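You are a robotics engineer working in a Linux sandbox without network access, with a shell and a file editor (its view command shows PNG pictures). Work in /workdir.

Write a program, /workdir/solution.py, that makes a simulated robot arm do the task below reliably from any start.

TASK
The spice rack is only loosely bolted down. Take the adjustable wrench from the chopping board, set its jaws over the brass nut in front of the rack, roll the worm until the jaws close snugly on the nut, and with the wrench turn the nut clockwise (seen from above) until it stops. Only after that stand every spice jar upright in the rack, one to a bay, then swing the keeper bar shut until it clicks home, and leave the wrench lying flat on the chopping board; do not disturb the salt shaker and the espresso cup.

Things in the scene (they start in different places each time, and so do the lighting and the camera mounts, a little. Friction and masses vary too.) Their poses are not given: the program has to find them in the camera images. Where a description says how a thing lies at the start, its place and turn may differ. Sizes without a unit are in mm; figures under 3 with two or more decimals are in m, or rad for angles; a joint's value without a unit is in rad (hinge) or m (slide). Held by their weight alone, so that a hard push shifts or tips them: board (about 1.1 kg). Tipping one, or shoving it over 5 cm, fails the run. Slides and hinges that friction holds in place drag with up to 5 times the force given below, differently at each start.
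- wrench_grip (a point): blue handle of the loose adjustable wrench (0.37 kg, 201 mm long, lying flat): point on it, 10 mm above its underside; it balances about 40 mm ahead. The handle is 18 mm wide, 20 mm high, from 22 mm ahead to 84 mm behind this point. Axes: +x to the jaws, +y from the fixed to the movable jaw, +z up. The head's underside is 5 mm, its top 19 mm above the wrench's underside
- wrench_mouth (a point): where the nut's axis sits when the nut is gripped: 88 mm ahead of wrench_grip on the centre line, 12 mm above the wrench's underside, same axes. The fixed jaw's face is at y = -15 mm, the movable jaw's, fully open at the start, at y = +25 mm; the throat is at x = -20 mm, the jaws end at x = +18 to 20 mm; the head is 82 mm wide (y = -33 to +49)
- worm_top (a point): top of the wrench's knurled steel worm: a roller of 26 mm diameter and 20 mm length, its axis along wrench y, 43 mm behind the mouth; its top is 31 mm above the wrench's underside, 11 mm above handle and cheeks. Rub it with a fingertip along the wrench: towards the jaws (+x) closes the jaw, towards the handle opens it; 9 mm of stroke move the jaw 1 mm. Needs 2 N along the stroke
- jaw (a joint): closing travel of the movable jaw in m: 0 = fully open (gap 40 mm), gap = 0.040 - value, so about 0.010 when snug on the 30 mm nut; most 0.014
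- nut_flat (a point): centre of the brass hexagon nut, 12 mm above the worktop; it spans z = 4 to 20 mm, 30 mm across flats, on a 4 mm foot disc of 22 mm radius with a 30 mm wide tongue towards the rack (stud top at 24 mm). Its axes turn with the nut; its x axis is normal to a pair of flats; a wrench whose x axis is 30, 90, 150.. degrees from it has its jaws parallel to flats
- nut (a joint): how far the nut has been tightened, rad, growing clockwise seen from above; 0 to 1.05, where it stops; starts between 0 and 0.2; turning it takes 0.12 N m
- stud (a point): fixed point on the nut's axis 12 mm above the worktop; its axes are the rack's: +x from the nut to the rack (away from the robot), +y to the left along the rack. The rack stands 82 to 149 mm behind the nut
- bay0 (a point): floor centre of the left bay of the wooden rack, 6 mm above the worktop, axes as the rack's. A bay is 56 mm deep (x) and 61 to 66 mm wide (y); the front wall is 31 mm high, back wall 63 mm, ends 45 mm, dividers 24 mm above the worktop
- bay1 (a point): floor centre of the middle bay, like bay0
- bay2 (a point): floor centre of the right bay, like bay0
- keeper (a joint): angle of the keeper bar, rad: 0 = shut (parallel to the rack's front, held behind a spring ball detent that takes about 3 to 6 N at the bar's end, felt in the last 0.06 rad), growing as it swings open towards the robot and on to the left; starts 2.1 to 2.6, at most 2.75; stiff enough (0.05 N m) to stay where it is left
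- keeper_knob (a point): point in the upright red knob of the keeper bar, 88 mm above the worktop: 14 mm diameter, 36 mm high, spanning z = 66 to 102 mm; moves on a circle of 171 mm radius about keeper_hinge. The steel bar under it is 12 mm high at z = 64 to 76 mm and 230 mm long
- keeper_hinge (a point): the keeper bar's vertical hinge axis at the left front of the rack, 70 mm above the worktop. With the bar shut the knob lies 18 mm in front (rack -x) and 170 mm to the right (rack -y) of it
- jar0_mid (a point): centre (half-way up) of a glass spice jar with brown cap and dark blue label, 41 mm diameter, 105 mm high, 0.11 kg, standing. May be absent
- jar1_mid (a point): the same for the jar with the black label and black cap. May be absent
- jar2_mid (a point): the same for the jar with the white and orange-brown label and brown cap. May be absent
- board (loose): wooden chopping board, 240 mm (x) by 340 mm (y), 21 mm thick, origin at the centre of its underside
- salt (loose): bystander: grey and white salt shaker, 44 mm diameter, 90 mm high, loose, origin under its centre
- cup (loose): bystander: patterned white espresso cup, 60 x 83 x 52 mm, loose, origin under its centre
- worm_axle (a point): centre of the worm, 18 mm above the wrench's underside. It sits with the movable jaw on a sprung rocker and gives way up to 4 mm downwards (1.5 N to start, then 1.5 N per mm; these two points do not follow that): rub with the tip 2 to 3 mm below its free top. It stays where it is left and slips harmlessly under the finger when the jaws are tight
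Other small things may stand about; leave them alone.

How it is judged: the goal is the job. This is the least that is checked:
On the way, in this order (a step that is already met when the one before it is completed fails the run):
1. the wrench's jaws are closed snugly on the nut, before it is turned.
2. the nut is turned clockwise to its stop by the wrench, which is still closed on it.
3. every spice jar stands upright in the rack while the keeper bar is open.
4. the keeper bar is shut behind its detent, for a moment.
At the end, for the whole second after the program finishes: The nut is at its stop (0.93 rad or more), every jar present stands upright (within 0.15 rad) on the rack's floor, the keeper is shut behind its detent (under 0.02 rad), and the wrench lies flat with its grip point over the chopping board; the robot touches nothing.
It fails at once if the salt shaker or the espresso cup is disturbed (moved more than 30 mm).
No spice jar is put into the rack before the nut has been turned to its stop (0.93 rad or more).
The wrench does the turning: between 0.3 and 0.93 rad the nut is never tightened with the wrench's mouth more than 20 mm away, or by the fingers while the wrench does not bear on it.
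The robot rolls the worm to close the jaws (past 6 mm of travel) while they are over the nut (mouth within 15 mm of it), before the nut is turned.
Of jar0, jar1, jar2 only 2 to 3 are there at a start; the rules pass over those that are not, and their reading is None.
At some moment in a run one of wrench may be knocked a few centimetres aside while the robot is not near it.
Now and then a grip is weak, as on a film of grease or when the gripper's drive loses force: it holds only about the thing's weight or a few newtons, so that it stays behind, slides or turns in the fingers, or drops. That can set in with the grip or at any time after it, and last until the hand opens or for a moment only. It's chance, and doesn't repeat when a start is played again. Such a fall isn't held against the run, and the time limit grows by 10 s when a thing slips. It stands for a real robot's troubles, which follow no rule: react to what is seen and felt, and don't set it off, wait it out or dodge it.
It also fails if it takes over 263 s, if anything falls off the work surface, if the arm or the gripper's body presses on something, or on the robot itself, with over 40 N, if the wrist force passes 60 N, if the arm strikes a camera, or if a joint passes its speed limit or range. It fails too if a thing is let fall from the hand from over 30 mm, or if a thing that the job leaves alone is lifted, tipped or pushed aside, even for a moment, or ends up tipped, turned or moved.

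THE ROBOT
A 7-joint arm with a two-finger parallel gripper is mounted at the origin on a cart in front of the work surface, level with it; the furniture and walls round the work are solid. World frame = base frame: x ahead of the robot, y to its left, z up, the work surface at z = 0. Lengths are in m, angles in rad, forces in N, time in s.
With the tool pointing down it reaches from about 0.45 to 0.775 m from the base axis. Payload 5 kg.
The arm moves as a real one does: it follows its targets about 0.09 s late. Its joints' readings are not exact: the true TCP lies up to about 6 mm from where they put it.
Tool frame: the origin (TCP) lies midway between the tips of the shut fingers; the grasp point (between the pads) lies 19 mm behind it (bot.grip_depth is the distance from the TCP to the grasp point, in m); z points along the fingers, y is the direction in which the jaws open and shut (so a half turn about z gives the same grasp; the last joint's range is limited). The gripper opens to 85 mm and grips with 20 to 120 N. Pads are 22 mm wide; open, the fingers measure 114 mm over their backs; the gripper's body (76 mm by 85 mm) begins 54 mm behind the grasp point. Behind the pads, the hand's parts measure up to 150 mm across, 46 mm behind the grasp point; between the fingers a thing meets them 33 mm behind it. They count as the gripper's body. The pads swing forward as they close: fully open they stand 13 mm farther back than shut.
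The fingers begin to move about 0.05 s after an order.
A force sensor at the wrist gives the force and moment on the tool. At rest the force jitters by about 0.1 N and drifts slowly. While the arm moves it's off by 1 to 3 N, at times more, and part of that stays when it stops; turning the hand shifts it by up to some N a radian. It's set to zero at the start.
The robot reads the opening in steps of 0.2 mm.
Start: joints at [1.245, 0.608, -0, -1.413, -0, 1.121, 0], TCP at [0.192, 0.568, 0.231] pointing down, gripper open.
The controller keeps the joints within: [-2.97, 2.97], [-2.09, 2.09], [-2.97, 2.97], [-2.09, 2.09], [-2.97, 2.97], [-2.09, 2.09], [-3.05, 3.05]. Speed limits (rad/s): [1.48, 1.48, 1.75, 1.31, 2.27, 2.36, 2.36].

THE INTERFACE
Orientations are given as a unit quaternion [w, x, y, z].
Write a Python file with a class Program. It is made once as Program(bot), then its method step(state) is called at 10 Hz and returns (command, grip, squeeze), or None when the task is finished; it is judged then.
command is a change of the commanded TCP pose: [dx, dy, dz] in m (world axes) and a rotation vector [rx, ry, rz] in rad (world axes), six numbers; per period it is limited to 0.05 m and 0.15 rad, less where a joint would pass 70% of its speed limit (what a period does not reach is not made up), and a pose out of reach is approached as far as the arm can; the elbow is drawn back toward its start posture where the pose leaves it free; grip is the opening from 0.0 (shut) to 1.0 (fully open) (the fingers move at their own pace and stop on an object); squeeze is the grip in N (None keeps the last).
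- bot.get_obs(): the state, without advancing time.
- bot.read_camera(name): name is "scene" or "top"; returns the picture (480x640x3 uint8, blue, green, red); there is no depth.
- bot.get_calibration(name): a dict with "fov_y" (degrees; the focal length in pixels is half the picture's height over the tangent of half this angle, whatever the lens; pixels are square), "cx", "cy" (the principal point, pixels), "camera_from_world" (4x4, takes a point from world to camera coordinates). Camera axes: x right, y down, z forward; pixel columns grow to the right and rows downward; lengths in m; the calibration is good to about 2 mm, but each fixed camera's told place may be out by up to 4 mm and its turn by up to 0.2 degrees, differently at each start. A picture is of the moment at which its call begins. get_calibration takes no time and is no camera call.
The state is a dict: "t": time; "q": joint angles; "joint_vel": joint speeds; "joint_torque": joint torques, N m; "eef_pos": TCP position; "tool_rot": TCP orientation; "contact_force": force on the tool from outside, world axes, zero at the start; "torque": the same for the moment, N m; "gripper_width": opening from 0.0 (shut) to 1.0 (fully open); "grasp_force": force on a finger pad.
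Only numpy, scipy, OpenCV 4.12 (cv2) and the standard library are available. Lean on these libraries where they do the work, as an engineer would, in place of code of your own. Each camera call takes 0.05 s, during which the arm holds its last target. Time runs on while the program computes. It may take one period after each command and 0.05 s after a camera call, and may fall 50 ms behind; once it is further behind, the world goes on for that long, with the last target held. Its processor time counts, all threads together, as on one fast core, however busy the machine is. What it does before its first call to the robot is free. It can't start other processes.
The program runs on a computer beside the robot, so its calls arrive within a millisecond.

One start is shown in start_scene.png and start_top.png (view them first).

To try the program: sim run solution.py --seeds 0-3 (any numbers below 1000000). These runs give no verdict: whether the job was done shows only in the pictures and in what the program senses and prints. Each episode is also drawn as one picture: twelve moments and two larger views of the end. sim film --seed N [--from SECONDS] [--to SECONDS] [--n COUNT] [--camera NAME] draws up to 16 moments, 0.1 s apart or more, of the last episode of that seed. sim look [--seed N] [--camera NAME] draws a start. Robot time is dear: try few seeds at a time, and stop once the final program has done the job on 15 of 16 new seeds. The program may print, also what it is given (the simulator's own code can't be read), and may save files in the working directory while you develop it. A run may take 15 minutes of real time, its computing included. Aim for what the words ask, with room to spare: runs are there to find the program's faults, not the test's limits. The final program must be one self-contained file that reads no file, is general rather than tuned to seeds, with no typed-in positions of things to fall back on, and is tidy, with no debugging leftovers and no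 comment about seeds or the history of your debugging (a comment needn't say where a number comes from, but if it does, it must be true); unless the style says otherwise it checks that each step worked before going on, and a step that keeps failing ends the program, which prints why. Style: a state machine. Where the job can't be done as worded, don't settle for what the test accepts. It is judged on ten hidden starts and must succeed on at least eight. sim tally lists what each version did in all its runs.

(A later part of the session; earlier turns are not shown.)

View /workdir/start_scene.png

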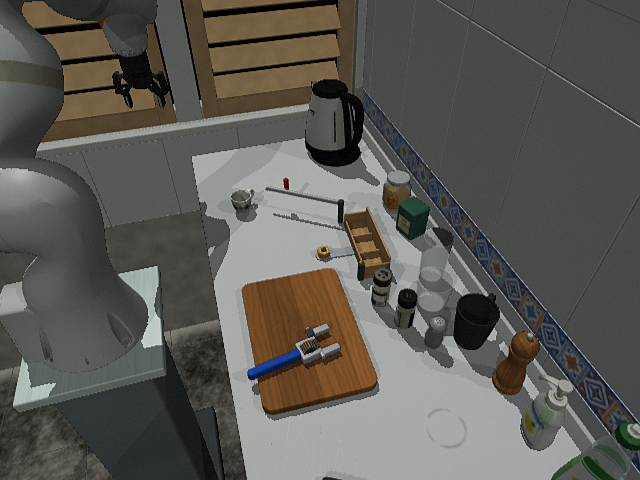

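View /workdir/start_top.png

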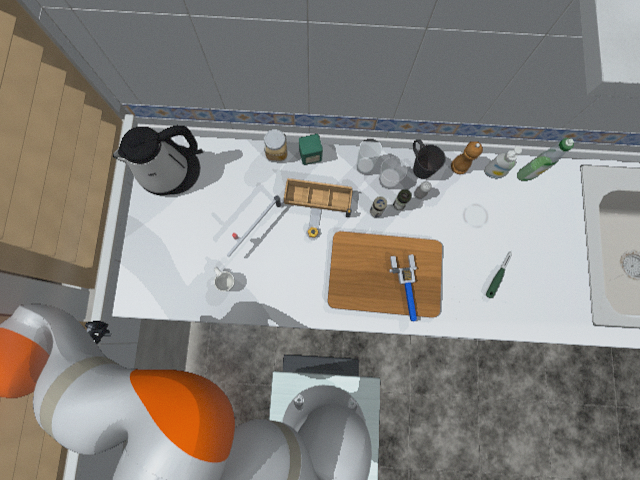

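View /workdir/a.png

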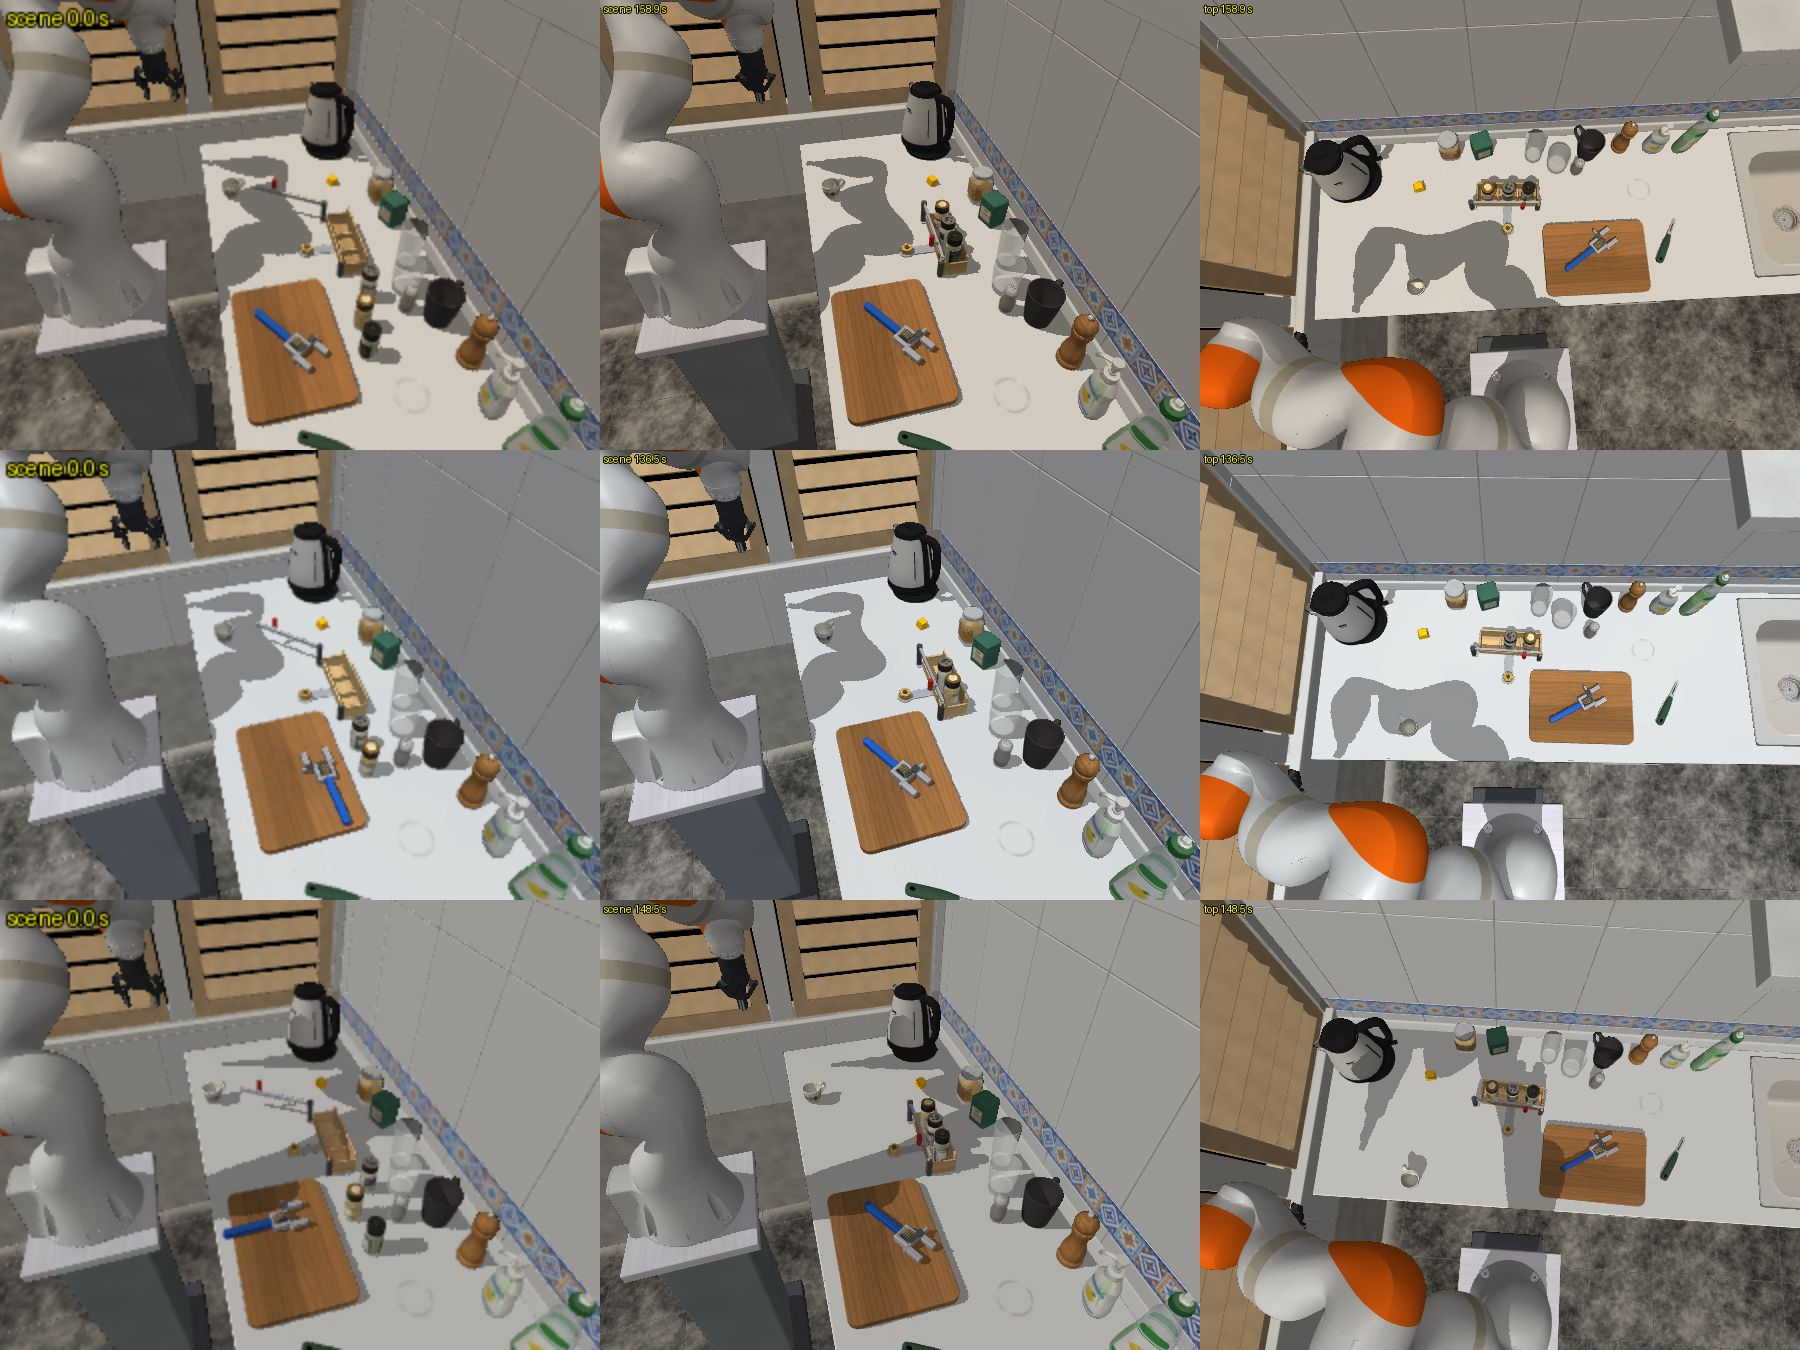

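```bash
cd /workdir && md5sum solution.py; sim run solution.py --seeds 300-307 > f2.txt 2>&1; grep -v ' s  [a-z_]*$\|printed' f2.txt | cut -c1-170
cat > ends.py <<'EOF'
import cv2,numpy as np,sys,glob,os
out=sys.argv[1]
ims=[cv2.imread(max(glob.glob(f'/workdir/pics/film_*_{s}.png'),key=os.path.getmtime)) for s in sys.argv[2:]]
cv2.imwrite(out,np.vstack([np.hstack([cv2.resize(i[:225,:300],(600,450),interpolation=cv2.INTER_CUBIC)[:,150:],i[675:,750:],i[675:,:600]]) for i in ims]))
EOF
python ends.py a.png 300 301 302 303; python ends.py b.png 304 305 306 307
```

```text
fc422400635fcbbbedfba148dbbade64  solution.py
seed 300: ran (137.35 s, 0.9 s of it while the program computed)
  peaks (forces smoothed over 0.04 s; joint_speed as a share of its limit): {'wrist_N': 25.76, 'joint_speed': 0.53}
              setback: the wrench did not come up level
              done: nut tight, jars racked, keeper shut, wrench on the board
seed 301: ran (165.11 s, 1.01 s of it while the program computed)
  peaks (forces smoothed over 0.04 s; joint_speed as a share of its limit): {'wrist_N': 26.0, 'joint_speed': 0.46}
              setback: the wrench did not come up level
              done: nut tight, jars racked, keeper shut, wrench on the board
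seed 302: ran (148.39 s, 0.94 s of it while the program computed)
  peaks (forces smoothed over 0.04 s; joint_speed as a share of its limit): {'wrist_N': 23.55, 'joint_speed': 0.69}
              setback: the jar was not felt to meet the bay's floor
              done: nut tight, jars racked, keeper shut, wrench on the board
seed 303: ran (128.92 s, 0.97 s of it while the program computed)
  peaks (forces smoothed over 0.04 s; joint_speed as a share of its limit): {'wrist_N': 22.28, 'joint_speed': 0.45}
              done: nut tight, jars racked, keeper shut, wrench on the board
seed 304: ran (130.85 s, 0.95 s of it while the program computed)
  peaks (forces smoothed over 0.04 s; joint_speed as a share of its limit): {'wrist_N': 21.74, 'joint_speed': 0.55}
              done: nut tight, jars racked, keeper shut, wrench on the board
seed 305: ran (128.67 s, 0.97 s of it while the program computed)
  peaks (forces smoothed over 0.04 s; joint_speed as a share of its limit): {'wrist_N': 21.93, 'joint_speed': 0.69}
              done: nut tight, jars racked, keeper shut, wrench on the board
seed 306: ran (154.82 s, 1.02 s of it while the program computed)
  peaks (forces smoothed over 0.04 s; joint_speed as a share of its limit): {'wrist_N': 20.71, 'joint_speed': 0.47}
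              done: nut tight, jars racked, keeper shut, wrench on the board
seed 307: ran (161.28 s, 0.93 s of it while the program computed)
  peaks (forces smoothed over 0.04 s; joint_speed as a share of its limit): {'wrist_N': 31.59, 'joint_speed': 0.55}
              setback: the wrench slipped or caught on the way
              done: nut tight, jars racked, keeper shut, wrench on the board
seed 300 drawn, picture: /workdir/pics/film_82_300.png
seed 301 drawn, picture: /workdir/pics/film_82_301.png
seed 302 drawn, picture: /workdir/pics/film_82_302.png
seed 303 drawn, picture: /workdir/pics/film_82_303.png
seed 304 drawn, picture: /workdir/pics/film_82_304.png
seed 305 drawn, picture: /workdir/pics/film_82_305.png
seed 306 drawn, picture: /workdir/pics/film_82_306.png
seed 307 drawn, picture: /workdir/pics/film_82_307.png
8 run
```

View /workdir/a.png

View /workdir/b.png

```bash
cd /workdir && grep -B3 -A3 setback f2.txt | cut -c1-100
```

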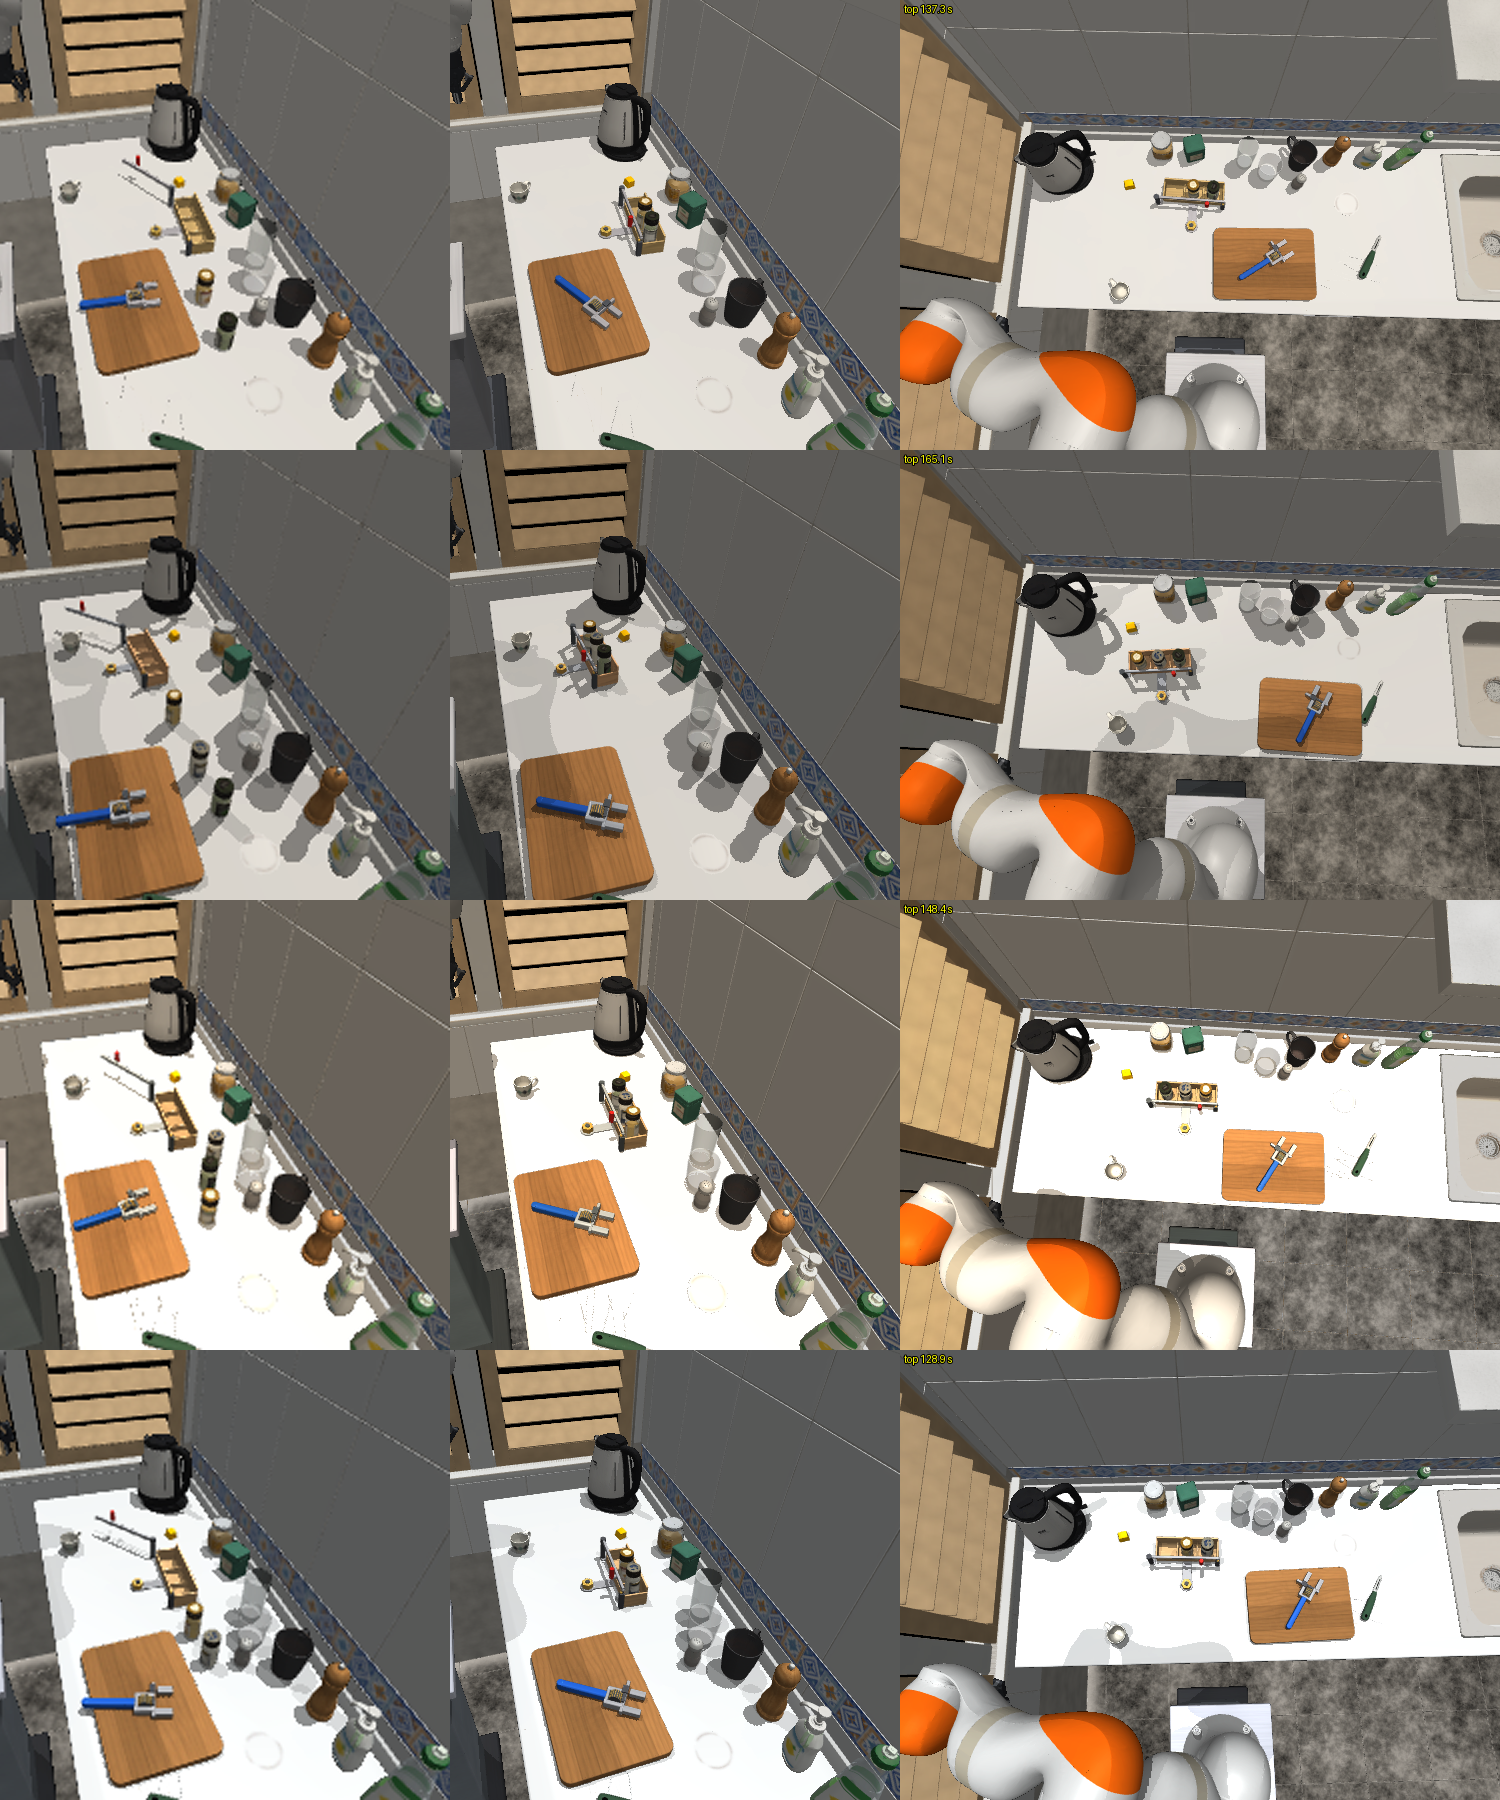

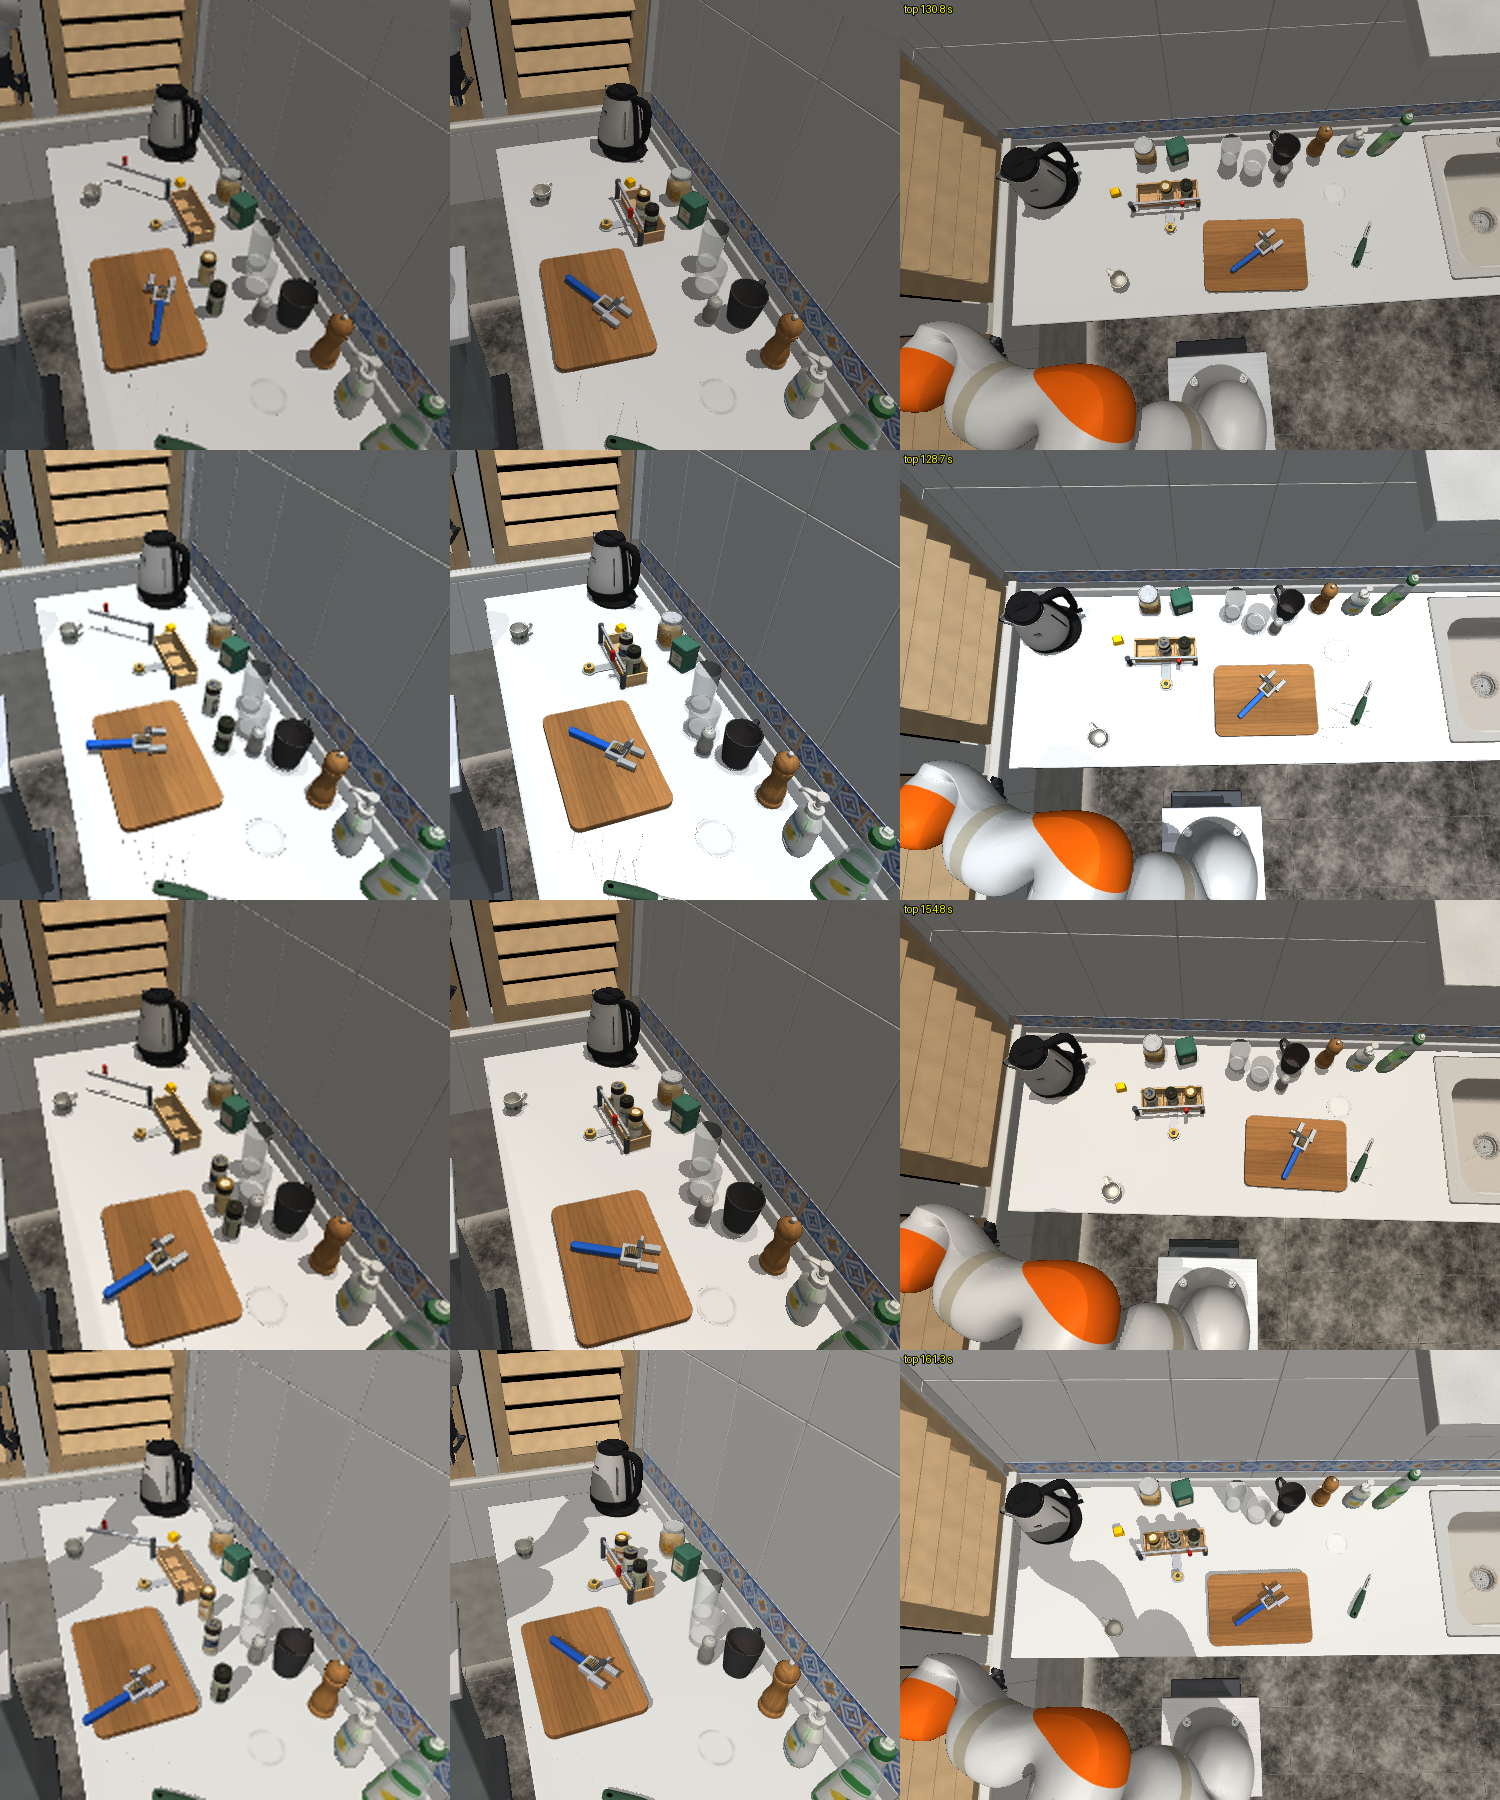

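```text
       0.1 s  touch_worktop
       8.6 s  pick_wrench
      13.3 s  lift_wrench
              setback: the wrench did not come up level
      14.4 s  lay_wrench
      16.2 s  pick_wrench
      17.8 s  lift_wrench
--
       0.1 s  touch_worktop
       7.7 s  pick_wrench
      12.8 s  lift_wrench
              setback: the wrench did not come up level
      13.9 s  lay_wrench
      15.8 s  pick_wrench
      17.2 s  lift_wrench
--
     111.4 s  carry_jar
     115.7 s  cross_wall
     120.8 s  stand_jar
              setback: the jar was not felt to meet the bay's floor
     124.7 s  locate_jars
     128.0 s  shut_keeper
     143.4 s  inspect
--
       8.4 s  pick_wrench
      13.7 s  lift_wrench
      14.9 s  gauge_arm
              setback: the wrench slipped or caught on the way
      17.1 s  lay_wrench
      21.4 s  pick_wrench
      23.1 s  lift_wrench
```

```bash
cd /workdir && sim film --seed 302 --from 119 --to 124 --n 12 | tail -1 | awk '{print $2}' | xargs -I{} cp {} a302.png; sim run solution.py --seeds 308-315 > f3.txt 2>&1; grep -v ' s  [a-z_]*$\|printed\|drawn' f3.txt | cut -c1-170; python ends.py a.png 308 309 310 311; python ends.py b.png 312 313 314 315
```

View /workdir/a302.png

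```text
seed 308: ran (157.45 s, 0.85 s of it while the program computed)
  peaks (forces smoothed over 0.04 s; joint_speed as a share of its limit): {'wrist_N': 24.41, 'joint_speed': 0.44}
              setback: the wrench did not come up level
              setback: the wrench did not come up level
              done: nut tight, jars racked, keeper shut, wrench on the board
seed 309: ran (190.14 s, 0.99 s of it while the program computed)
  peaks (forces smoothed over 0.04 s; joint_speed as a share of its limit): {'wrist_N': 26.18, 'joint_speed': 0.55}
              setback: the wrench has turned in the fingers
              setback: the wrench did not come up level
              setback: the wrench has turned in the fingers
              setback: the wrench did not come up level
              done: nut tight, jars racked, keeper shut, wrench on the board
seed 310: ran (154.59 s, 0.89 s of it while the program computed)
  peaks (forces smoothed over 0.04 s; joint_speed as a share of its limit): {'wrist_N': 23.76, 'joint_speed': 0.44}
              setback: the wrench did not come up level
              done: nut tight, jars racked, keeper shut, wrench on the board
seed 311: ran (134.84 s, 0.79 s of it while the program computed)
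  peaks (forces smoothed over 0.04 s; joint_speed as a share of its limit): {'wrist_N': 22.46, 'joint_speed': 0.61}
              done: nut tight, jars racked, keeper shut, wrench on the board
seed 312: ran (131.21 s, 0.81 s of it while the program computed)
  peaks (forces smoothed over 0.04 s; joint_speed as a share of its limit): {'wrist_N': 25.08, 'joint_speed': 0.7}
              done: nut tight, jars racked, keeper shut, wrench on the board
seed 313: ran (150.95 s, 0.95 s of it while the program computed)
  peaks (forces smoothed over 0.04 s; joint_speed as a share of its limit): {'wrist_N': 29.38, 'joint_speed': 0.45}
              setback: the wrench did not come up level
              done: nut tight, jars racked, keeper shut, wrench on the board
seed 314: ran (166.17 s, 0.82 s of it while the program computed)
  peaks (forces smoothed over 0.04 s; joint_speed as a share of its limit): {'wrist_N': 27.14, 'joint_speed': 0.5}
              setback: the wrench slipped or caught on the way
              setback: the wrench did not come up level
              done: nut tight, jars racked, keeper shut, wrench on the board
seed 315: ran (172.89 s, 1.14 s of it while the program computed)
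  peaks (forces smoothed over 0.04 s; joint_speed as a share of its limit): {'wrist_N': 21.51, 'joint_speed': 0.46}
              setback: the wrench is no longer where it was
              setback: the jar did not come along firmly
              setback: the jar did not come along firmly
              done: nut tight, jars racked, keeper shut, wrench on the board
8 run
```

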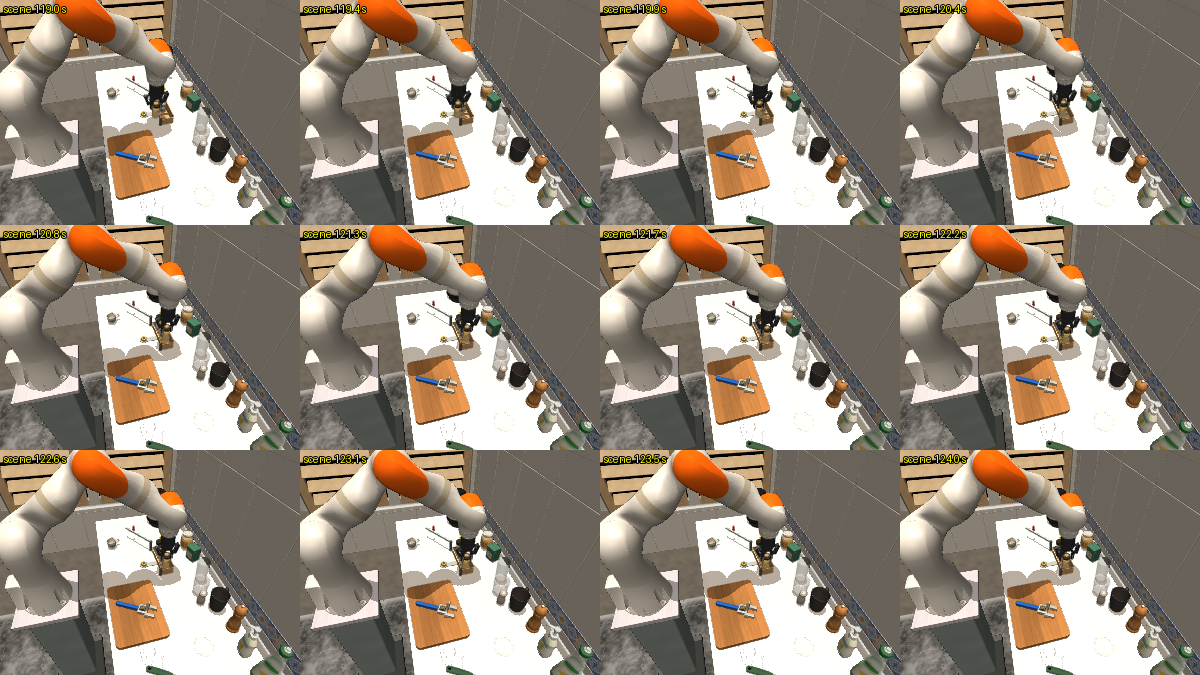

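View /workdir/a.png

View /workdir/b.png

```bash
cd /workdir && awk '/^seed 309: /,/^seed 310: /' f3.txt | head -45 | cut -c1-90; awk '/^seed 315: /,0' f3.txt | head -12| cut -c1-90; sim tally | tail -30 | cut -c1-200; md5sum solution.py; grep -n -i "seed\|DEV\|open(\|pickle\|^import\|^from" solution.py
```

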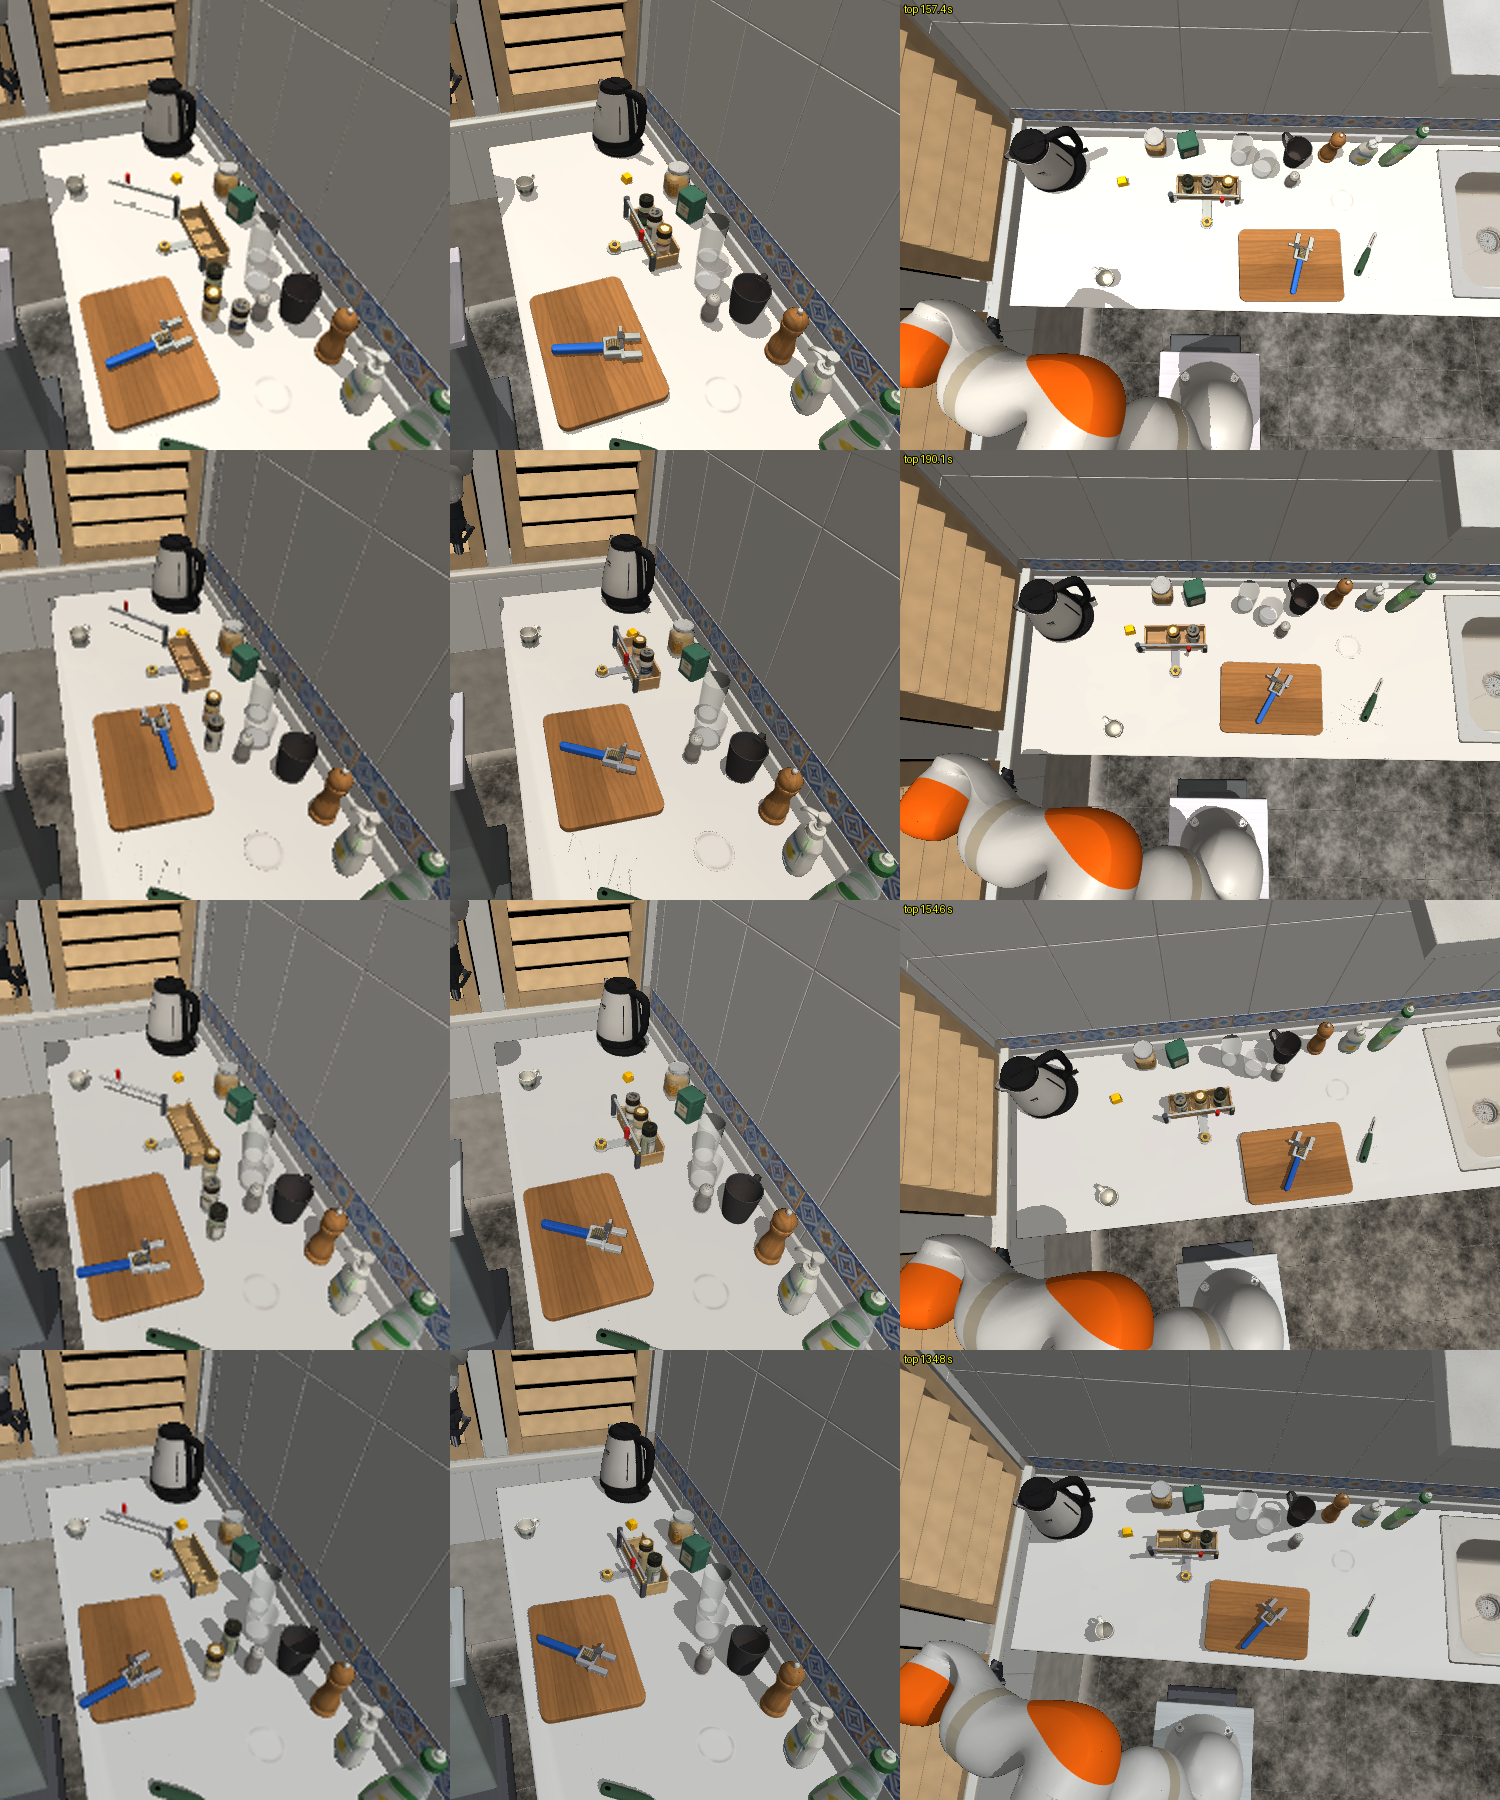

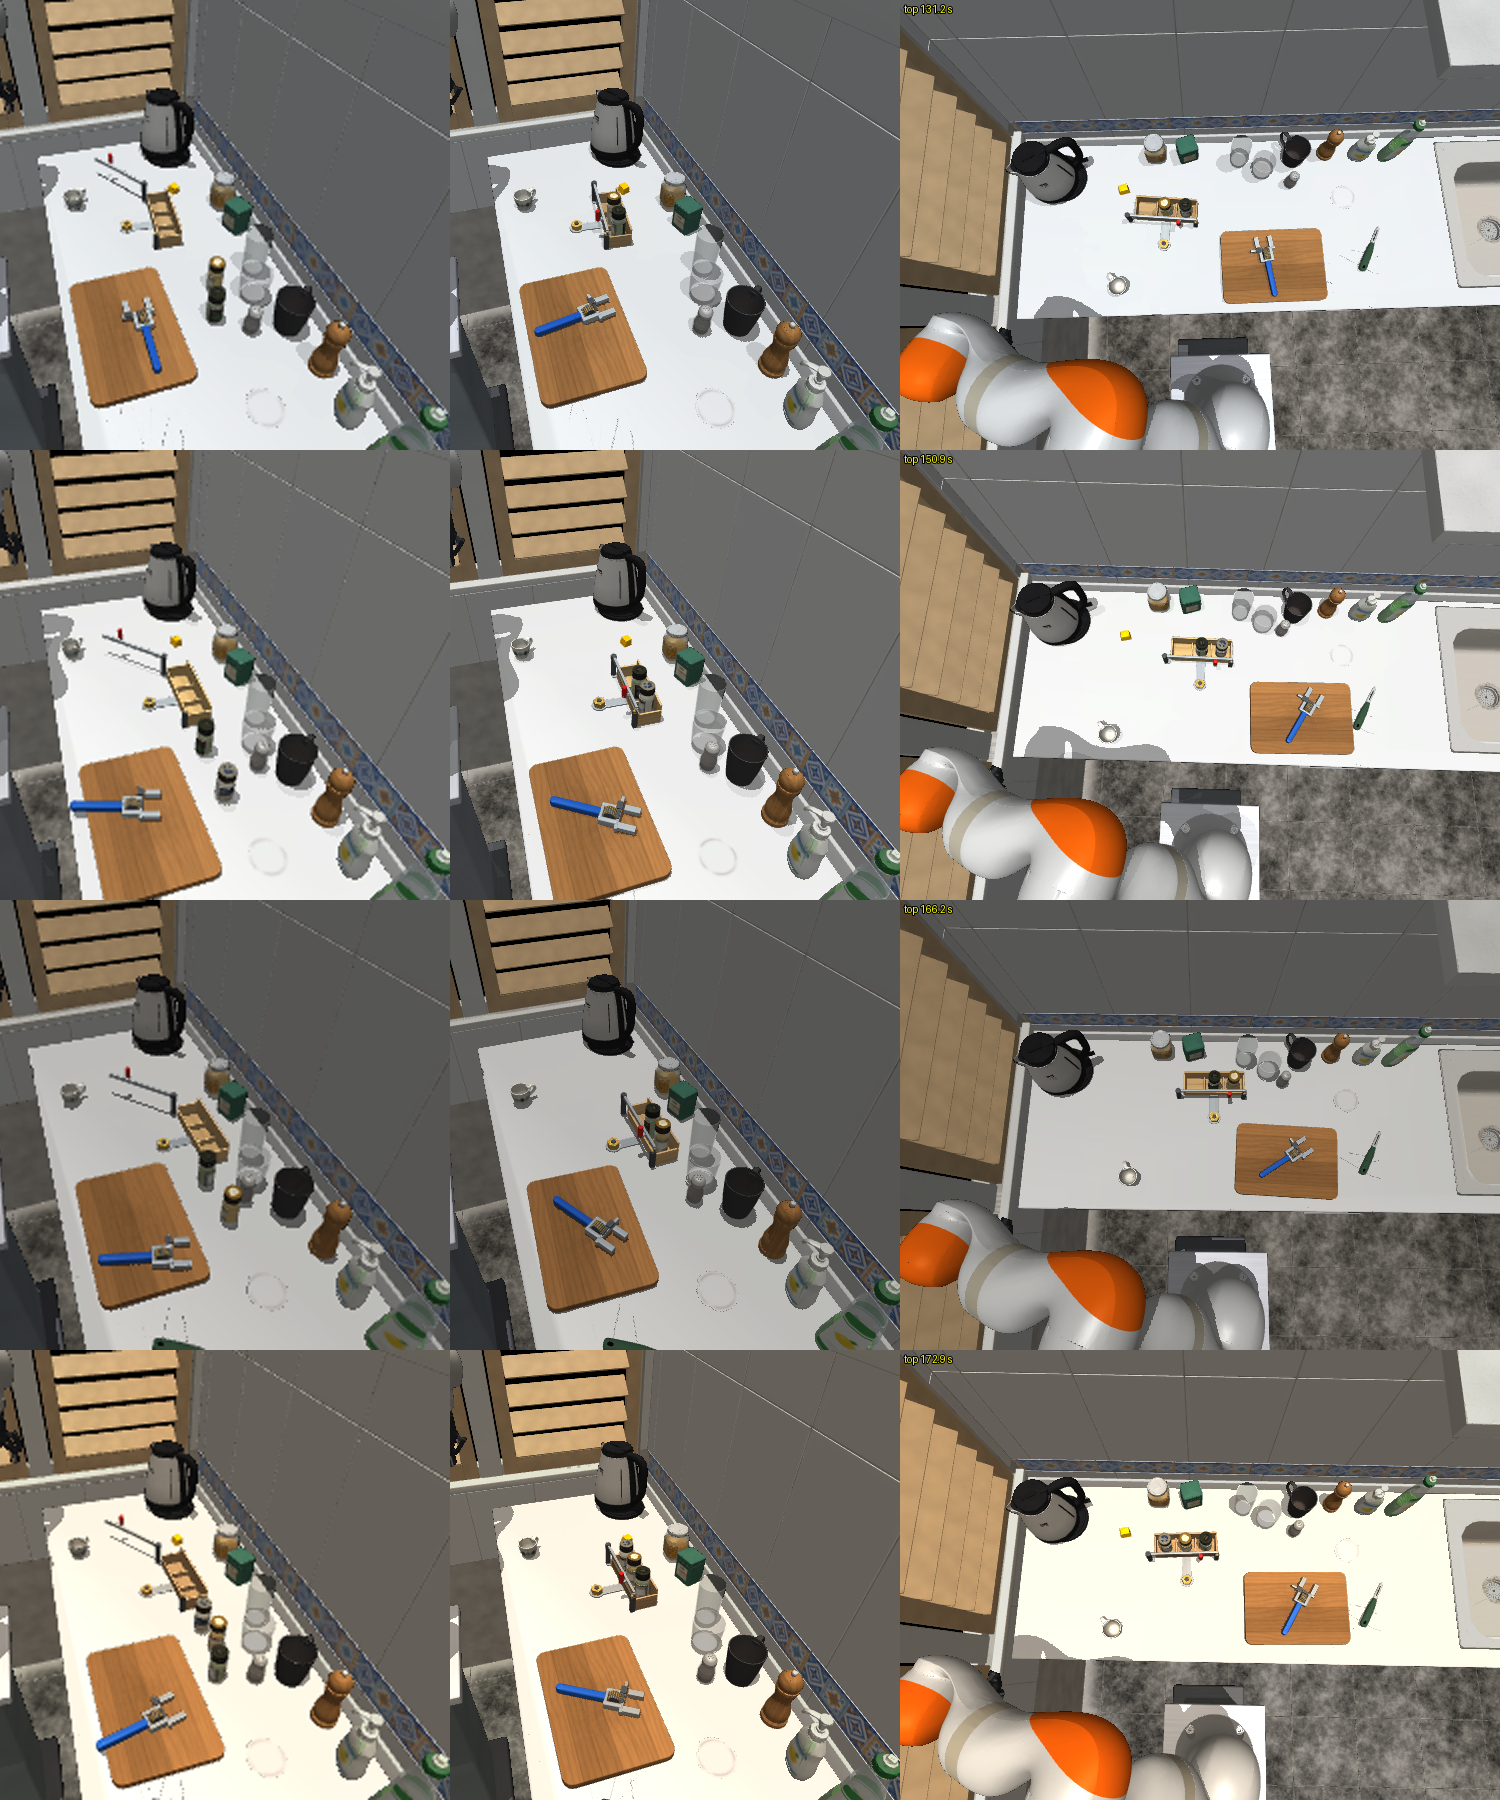

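```text
seed 309: ran (190.14 s, 0.99 s of it while the program computed)
  peaks (forces smoothed over 0.04 s; joint_speed as a share of its limit): {'wrist_N': 26
  printed:
       0.0 s  survey
       0.1 s  touch_worktop
       7.6 s  pick_wrench
      12.5 s  lift_wrench
      13.8 s  gauge_arm
              setback: the wrench has turned in the fingers
      16.2 s  lay_wrench
      25.2 s  pick_wrench
      27.0 s  lift_wrench
              setback: the wrench did not come up level
      28.1 s  lay_wrench
      29.9 s  pick_wrench
      31.7 s  lift_wrench
      33.7 s  gauge_arm
              setback: the wrench has turned in the fingers
      36.0 s  lay_wrench
      44.9 s  locate_wrench
      48.2 s  pick_wrench
      53.0 s  lift_wrench
      55.0 s  return_wrench
      57.6 s  lay_wrench
      62.3 s  pick_wrench
      64.0 s  lift_wrench
      65.3 s  gauge_arm
      69.8 s  seat_wrench
      77.2 s  close_jaws
      89.4 s  turn_nut
      99.6 s  free_wrench
     103.8 s  lift_wrench
              setback: the wrench did not come up level
     105.6 s  lay_wrench
     106.6 s  locate_wrench
     110.4 s  pick_wrench
     115.7 s  lift_wrench
     117.7 s  return_wrench
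     121.1 s  lay_wrench
     125.9 s  choose_jar
     126.2 s  pick_jar
     130.3 s  lift_jar
     132.5 s  carry_jar
     136.3 s  cross_wall
     141.4 s  stand_jar
seed 315: ran (172.89 s, 1.14 s of it while the program computed)
  peaks (forces smoothed over 0.04 s; joint_speed as a share of its limit): {'wrist_N': 21
  printed:
       0.0 s  survey
       0.1 s  touch_worktop
       8.0 s  pick_wrench
              setback: the wrench is no longer where it was
      11.7 s  locate_wrench
      17.1 s  pick_wrench
      24.0 s  lift_wrench
      25.3 s  gauge_arm
      30.9 s  seat_wrench
versions 1-2: 40 runs
version 3, exp1.py: 1 runs, on seeds 4; peak wrist force 52 N, highest fall 0 mm, largest shift of a thing to be left alone 0 mm
version 4, dev.py: 1 runs, on seeds 4; peak wrist force 31 N, highest fall 0 mm, largest shift of a thing to be left alone 0 mm
version 5, dev.py: 1 runs, on seeds 12; peak wrist force 44 N, highest fall 10 mm, largest shift of a thing to be left alone 0 mm
version 6, dev.py: 1 runs, on seeds 12; peak wrist force 30 N, highest fall 0 mm, largest shift of a thing to be left alone 0 mm
version 7, dev.py: 4 runs, on seeds 1,11,26,34; peak wrist force 25 N, highest fall 0 mm, largest shift of a thing to be left alone 0 mm
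version 8, dev.py: 6 runs, on seeds 36-37,39,100-102; peak wrist force 34 N, highest fall 2 mm, largest shift of a thing to be left alone 0 mm
version 9, dev.py: 8 runs, on seeds 103-110; peak wrist force 27 N, highest fall 4 mm, largest shift of a thing to be left alone 0 mm
version 10, dev.py: 4 runs, on seeds 14,30,103,106; peak wrist force 26 N, highest fall 4 mm, largest shift of a thing to be left alone 0 mm
version 11, dev.py: 1 runs, on seeds 30; peak wrist force 26 N, highest fall 0 mm, largest shift of a thing to be left alone 0 mm
version 12, solution.py: 6 runs, on seeds 200-205; peak wrist force 37 N, highest fall 0 mm, largest shift of a thing to be left alone 0 mm
version 13, dev.py: 1 runs, on seeds 201; peak wrist force 24 N, highest fall 0 mm, largest shift of a thing to be left alone 0 mm
version 14, solution.py as it stands: 16 runs, on seeds 300-315; peak wrist force 32 N, highest fall 2 mm, largest shift of a thing to be left alone 0 mm
fc422400635fcbbbedfba148dbbade64  solution.py
8:from collections import Counter
10:import cv2
11:import numpy as np
12:from scipy import ndimage
13:from scipy.optimize import least_squares
14:from scipy.spatial.transform import Rotation
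15:from scipy.special import comb, expit
```

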